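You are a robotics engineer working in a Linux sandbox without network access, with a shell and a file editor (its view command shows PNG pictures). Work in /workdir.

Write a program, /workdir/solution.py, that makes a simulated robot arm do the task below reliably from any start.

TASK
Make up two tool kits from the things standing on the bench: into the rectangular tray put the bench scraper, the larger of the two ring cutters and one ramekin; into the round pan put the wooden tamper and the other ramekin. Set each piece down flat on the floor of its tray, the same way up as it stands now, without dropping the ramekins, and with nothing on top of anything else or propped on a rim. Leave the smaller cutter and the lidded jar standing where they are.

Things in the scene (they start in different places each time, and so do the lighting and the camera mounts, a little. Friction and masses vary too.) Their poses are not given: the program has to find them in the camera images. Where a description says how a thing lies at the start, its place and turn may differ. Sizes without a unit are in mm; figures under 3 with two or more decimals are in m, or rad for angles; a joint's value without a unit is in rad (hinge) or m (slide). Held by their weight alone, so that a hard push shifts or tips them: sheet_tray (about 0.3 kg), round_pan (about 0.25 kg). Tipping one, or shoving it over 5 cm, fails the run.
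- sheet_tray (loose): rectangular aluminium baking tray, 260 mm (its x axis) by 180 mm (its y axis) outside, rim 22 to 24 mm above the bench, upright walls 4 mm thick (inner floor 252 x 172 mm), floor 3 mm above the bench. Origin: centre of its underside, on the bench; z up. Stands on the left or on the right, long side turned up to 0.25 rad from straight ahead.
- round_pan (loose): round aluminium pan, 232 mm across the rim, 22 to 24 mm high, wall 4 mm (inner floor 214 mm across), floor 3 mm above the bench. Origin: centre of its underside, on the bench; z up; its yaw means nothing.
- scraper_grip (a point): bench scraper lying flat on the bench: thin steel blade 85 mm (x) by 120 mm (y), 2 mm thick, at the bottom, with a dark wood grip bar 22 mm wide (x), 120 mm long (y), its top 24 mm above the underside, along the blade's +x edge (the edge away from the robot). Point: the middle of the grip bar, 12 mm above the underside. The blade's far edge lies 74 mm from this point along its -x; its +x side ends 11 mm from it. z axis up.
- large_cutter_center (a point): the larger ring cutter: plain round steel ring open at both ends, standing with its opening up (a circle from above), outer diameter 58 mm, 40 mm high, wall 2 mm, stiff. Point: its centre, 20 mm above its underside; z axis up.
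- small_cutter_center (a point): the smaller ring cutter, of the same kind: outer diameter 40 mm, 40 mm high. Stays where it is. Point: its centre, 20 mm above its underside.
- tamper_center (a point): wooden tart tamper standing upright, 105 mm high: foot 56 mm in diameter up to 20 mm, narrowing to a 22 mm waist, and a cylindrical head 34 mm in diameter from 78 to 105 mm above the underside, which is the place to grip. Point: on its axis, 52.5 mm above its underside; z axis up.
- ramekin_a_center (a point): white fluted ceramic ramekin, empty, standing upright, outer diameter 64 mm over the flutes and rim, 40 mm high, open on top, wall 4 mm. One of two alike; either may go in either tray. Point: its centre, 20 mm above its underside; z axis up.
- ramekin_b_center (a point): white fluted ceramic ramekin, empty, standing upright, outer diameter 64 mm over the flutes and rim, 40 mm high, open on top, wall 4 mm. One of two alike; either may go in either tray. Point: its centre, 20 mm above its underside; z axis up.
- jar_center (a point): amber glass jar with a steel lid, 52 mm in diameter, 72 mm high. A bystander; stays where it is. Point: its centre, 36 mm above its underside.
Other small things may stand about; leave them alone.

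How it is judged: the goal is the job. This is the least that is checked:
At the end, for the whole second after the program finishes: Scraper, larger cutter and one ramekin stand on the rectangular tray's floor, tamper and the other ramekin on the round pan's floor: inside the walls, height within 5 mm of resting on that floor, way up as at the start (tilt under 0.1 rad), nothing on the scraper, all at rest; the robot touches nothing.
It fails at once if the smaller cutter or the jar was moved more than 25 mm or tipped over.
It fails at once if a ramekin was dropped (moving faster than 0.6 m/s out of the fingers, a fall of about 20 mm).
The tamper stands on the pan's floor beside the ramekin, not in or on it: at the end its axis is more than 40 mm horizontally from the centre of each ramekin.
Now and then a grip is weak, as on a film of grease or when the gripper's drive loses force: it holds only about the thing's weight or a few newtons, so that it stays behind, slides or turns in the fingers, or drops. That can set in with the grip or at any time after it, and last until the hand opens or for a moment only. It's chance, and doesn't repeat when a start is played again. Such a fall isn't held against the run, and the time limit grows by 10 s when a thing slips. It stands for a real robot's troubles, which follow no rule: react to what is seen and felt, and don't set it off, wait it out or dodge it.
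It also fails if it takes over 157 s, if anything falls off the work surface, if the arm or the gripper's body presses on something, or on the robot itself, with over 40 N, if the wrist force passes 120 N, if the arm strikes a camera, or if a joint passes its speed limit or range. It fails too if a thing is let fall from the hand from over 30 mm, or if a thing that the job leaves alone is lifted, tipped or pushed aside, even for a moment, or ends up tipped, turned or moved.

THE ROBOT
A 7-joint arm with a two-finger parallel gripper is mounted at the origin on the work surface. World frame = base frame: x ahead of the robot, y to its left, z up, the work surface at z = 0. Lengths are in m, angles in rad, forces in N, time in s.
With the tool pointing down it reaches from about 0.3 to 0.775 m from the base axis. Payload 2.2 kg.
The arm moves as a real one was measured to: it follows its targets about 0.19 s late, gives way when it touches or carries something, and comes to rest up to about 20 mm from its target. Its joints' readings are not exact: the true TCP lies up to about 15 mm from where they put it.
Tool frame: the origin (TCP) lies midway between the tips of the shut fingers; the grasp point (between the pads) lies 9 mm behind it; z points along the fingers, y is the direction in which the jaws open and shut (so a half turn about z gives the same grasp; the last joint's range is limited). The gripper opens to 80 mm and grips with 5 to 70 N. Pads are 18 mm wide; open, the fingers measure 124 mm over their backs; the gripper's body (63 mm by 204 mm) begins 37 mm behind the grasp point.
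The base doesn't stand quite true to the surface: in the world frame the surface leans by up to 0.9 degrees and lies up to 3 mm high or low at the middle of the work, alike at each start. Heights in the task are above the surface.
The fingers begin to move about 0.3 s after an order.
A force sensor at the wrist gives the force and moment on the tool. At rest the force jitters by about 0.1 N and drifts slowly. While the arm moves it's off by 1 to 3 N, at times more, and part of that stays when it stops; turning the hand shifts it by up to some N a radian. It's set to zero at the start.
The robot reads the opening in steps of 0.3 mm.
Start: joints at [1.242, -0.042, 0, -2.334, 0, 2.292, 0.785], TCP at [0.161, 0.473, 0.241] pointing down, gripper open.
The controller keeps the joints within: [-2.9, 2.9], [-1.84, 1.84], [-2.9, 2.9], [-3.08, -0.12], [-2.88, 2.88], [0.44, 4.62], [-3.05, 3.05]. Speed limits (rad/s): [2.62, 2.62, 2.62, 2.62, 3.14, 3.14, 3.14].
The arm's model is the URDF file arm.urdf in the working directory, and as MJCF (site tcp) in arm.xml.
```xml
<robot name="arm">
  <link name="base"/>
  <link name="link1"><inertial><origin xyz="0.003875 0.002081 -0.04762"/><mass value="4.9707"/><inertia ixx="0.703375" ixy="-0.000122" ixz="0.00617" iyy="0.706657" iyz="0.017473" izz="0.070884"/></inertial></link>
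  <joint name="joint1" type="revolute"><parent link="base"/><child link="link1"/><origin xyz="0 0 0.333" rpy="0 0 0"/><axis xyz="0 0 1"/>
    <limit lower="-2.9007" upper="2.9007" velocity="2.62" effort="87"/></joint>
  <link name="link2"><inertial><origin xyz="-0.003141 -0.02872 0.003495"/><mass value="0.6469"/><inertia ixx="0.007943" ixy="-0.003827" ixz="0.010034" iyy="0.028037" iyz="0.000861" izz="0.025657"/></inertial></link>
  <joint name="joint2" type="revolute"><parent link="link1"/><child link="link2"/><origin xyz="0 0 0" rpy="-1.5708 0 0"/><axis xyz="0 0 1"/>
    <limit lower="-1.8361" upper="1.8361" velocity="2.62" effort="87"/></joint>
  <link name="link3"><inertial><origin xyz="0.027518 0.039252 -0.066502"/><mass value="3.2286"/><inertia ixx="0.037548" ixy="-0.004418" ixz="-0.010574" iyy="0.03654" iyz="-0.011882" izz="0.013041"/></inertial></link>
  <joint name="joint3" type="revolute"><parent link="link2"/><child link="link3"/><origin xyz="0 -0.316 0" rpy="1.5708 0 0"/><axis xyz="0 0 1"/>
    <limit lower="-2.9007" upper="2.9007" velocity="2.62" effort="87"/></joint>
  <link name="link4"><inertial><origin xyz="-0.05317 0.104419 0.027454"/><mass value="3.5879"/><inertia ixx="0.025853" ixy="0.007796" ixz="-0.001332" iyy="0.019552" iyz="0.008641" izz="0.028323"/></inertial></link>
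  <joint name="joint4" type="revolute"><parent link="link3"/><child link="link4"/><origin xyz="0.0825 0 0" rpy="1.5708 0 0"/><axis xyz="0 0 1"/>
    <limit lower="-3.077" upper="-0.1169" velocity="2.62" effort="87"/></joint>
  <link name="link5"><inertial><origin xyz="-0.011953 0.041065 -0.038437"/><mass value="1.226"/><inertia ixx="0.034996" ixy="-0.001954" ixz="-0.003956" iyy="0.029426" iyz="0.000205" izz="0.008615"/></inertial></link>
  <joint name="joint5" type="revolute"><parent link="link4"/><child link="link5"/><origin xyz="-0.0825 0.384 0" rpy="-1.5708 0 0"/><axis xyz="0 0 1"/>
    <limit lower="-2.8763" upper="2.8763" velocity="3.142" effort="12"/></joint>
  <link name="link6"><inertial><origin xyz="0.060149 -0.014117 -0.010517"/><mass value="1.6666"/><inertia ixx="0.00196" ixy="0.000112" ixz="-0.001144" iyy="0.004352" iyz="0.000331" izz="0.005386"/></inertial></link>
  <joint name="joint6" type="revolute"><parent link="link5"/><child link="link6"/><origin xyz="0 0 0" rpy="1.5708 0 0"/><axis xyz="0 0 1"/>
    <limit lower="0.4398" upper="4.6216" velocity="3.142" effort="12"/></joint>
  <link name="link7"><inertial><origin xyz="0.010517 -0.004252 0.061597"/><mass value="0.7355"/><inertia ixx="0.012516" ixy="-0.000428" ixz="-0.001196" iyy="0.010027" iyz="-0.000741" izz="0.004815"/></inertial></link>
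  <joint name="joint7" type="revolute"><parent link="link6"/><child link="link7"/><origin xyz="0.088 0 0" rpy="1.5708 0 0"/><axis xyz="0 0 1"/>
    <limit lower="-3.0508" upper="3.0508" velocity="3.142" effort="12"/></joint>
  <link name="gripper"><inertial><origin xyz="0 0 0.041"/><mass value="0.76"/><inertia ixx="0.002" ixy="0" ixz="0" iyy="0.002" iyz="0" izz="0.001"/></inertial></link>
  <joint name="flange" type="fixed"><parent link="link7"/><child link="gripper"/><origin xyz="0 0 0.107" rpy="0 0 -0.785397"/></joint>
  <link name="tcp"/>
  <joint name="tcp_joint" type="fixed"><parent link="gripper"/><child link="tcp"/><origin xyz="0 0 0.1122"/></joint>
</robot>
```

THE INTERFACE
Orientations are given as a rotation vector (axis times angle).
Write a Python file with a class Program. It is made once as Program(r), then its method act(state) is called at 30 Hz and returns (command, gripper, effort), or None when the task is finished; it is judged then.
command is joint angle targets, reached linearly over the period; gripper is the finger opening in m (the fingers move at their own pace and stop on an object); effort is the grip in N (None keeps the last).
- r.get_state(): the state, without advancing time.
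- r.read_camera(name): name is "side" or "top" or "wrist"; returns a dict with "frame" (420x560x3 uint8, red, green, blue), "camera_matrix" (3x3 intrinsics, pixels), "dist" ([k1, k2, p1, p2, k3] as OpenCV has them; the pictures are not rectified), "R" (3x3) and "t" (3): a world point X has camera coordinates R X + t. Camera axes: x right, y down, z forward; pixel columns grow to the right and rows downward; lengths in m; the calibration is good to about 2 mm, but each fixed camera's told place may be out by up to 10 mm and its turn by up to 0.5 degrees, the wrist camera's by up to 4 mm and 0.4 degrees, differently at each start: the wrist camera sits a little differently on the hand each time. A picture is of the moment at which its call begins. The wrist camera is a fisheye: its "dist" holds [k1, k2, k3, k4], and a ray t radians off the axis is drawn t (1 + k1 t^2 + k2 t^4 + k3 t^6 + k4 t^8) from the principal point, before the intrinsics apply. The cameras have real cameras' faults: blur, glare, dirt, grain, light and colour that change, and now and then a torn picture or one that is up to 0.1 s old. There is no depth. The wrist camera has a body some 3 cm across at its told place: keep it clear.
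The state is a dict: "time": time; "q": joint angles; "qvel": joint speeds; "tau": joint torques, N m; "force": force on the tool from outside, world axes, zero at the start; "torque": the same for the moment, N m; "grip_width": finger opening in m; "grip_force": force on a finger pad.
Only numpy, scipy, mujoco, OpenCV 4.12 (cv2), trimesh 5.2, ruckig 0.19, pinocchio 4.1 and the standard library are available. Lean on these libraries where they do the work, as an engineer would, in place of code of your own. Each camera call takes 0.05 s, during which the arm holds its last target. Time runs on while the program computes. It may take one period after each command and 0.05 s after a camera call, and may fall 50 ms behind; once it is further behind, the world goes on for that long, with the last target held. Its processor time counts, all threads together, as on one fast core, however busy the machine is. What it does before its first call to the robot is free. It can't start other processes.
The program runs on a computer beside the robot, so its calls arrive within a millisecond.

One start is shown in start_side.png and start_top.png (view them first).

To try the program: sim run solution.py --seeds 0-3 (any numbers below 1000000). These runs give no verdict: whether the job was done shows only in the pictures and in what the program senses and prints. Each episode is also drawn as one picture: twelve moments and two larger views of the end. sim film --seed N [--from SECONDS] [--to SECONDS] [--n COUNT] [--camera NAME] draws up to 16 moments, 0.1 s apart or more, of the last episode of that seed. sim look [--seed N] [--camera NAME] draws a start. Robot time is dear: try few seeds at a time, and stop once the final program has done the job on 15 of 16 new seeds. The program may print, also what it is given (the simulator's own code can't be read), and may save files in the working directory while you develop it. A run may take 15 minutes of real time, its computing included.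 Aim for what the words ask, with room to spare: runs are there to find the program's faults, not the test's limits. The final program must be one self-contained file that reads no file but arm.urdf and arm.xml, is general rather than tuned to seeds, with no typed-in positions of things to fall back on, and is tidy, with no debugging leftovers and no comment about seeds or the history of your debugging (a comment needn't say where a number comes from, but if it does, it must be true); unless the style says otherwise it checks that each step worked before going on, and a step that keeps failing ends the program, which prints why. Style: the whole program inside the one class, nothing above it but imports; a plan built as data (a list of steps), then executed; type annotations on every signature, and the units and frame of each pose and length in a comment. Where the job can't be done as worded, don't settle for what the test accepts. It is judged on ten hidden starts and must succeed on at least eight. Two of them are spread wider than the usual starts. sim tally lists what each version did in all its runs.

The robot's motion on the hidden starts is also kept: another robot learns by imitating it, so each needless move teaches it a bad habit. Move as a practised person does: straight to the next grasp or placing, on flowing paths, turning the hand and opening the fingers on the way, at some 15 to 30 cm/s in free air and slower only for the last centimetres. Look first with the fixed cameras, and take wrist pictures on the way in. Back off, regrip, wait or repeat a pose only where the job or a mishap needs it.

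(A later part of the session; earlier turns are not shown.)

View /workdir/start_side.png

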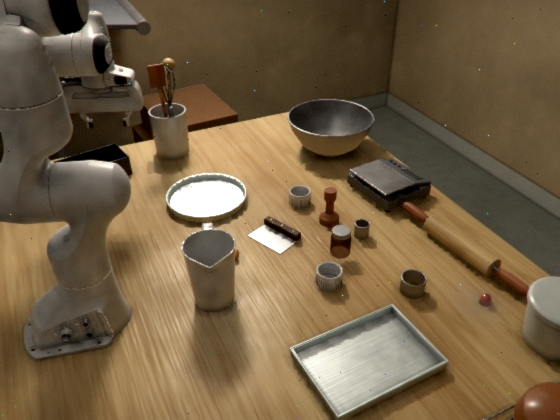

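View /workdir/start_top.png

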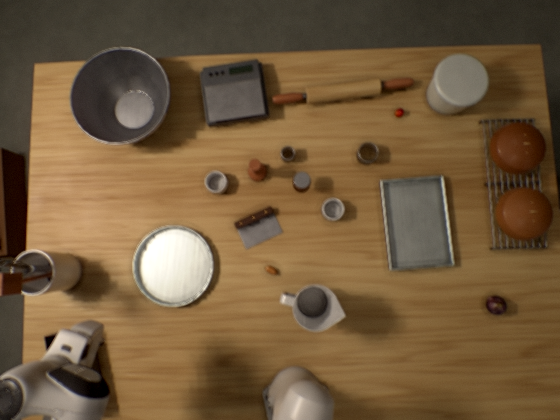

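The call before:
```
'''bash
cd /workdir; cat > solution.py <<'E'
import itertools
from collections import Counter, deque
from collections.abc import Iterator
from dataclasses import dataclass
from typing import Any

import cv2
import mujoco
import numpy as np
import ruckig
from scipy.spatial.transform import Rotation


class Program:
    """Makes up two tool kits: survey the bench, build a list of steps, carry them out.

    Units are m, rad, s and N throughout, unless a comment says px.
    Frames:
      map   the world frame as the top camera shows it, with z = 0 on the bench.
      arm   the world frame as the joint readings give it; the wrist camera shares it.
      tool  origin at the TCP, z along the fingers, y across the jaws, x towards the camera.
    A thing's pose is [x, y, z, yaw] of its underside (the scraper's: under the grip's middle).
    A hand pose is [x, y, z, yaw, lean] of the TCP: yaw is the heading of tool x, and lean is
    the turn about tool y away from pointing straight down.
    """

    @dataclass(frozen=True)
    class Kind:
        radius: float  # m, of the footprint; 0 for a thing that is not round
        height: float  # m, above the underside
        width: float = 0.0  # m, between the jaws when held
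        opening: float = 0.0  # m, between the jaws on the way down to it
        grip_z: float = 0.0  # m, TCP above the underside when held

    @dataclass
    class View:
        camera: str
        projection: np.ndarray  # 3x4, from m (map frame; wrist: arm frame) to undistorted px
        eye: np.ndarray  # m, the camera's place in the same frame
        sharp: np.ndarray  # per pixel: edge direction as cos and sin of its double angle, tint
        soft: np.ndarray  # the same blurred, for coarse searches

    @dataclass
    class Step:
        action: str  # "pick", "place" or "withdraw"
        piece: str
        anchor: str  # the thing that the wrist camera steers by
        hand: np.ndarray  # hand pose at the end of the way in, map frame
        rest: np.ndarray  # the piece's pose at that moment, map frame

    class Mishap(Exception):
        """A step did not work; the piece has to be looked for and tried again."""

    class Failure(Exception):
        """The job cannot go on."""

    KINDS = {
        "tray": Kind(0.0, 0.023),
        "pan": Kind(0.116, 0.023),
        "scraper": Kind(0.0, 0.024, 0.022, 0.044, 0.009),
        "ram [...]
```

View /workdir/pics/a.png

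```text
0 0.78 0.02 dev 0.001 [('tam', 63), ('ram', 17), ('ram', 20), ('lar', 3), ('scr', 21), ('lar', 3)] 114
1 0.77 0.03 dev 0.001 [('tam', 63), ('ram', 15), ('ram', 5), ('lar', 24), ('ram', 5), ('scr', 15), ('ram', 5)] 109
2 0.55 0.03 dev 0.001 [('tam', 27), ('ram', 20), ('ram', 5), ('lar', 21), ('ram', 5), ('scr', 15), ('ram', 5)] 73
3 0.74 0.04 dev 0.001 [('tam', 43), ('ram', 20), ('ram', 5), ('lar', 23), ('ram', 5), ('scr', 15), ('ram', 5)] 71
4 0.76 0.03 dev 0.001 [('tam', 32), ('ram', 20), ('ram', 5), ('lar', 25), ('ram', 5), ('scr', 11), ('ram', 5)] 107
5 0.81 0.04 dev 0.001 [('tam', 36), ('ram', 20), ('ram', 5), ('lar', 22), ('ram', 5), ('scr', 15), ('ram', 5)] 80
6 0.76 0.03 dev 0.001 [('tam', 45), ('ram', 20), ('ram', 5), ('lar', 25), ('ram', 5), ('scr', 10), ('ram', 5)] 85
7 0.71 0.03 dev 0.002 [('tam', 43), ('ram', 20), ('ram', 20), ('lar', 3), ('scr', 21), ('lar', 3)] 64
8 0.72 0.04 dev 0.001 [('tam', 60), ('ram', 20), ('ram', 5), ('lar', 18), ('ram', 5), ('scr', 15), ('ram', 5)] 108
9 0.90 0.03 dev 0.001 [('tam', 40), ('ram', 15), ('ram', 5), ('lar', 24), ('ram', 5), ('scr', 15), ('ram', 5)] 108
10 0.77 0.05 dev 0.004 [('tam', 31), ('ram', 20), ('ram', 5), ('lar', 24), ('ram', 5), ('scr', 15), ('ram', 5)] 92
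11 0.66 0.03 dev 0.275 [('tam', 63), ('ram', 20), ('ram', 5), ('lar', 21), ('ram', 5), ('scr', 4), ('scr', 4)] 116
12 0.79 0.03 dev 0.001 [('tam', 34), ('ram', 20), ('ram', 5), ('lar', 24), ('ram', 5), ('scr', 15), ('ram', 5)] 109
13 0.87 0.03 dev 0.007 [('tam', 43), ('ram', 20), ('ram', 5), ('lar', 22), ('ram', 5), ('scr', 15), ('ram', 5)] 68
14 0.68 0.08 dev 0.001 [('tam', 43), ('ram', 20), ('ram', 5), ('lar', 24), ('ram', 5), ('scr', 26), ('ram', 5)] 81
15 0.69 0.03 dev 0.001 [('tam', 48), ('ram', 20), ('ram', 5), ('lar', 24), ('ram', 5), ('scr', 15), ('ram', 5)] 99
```

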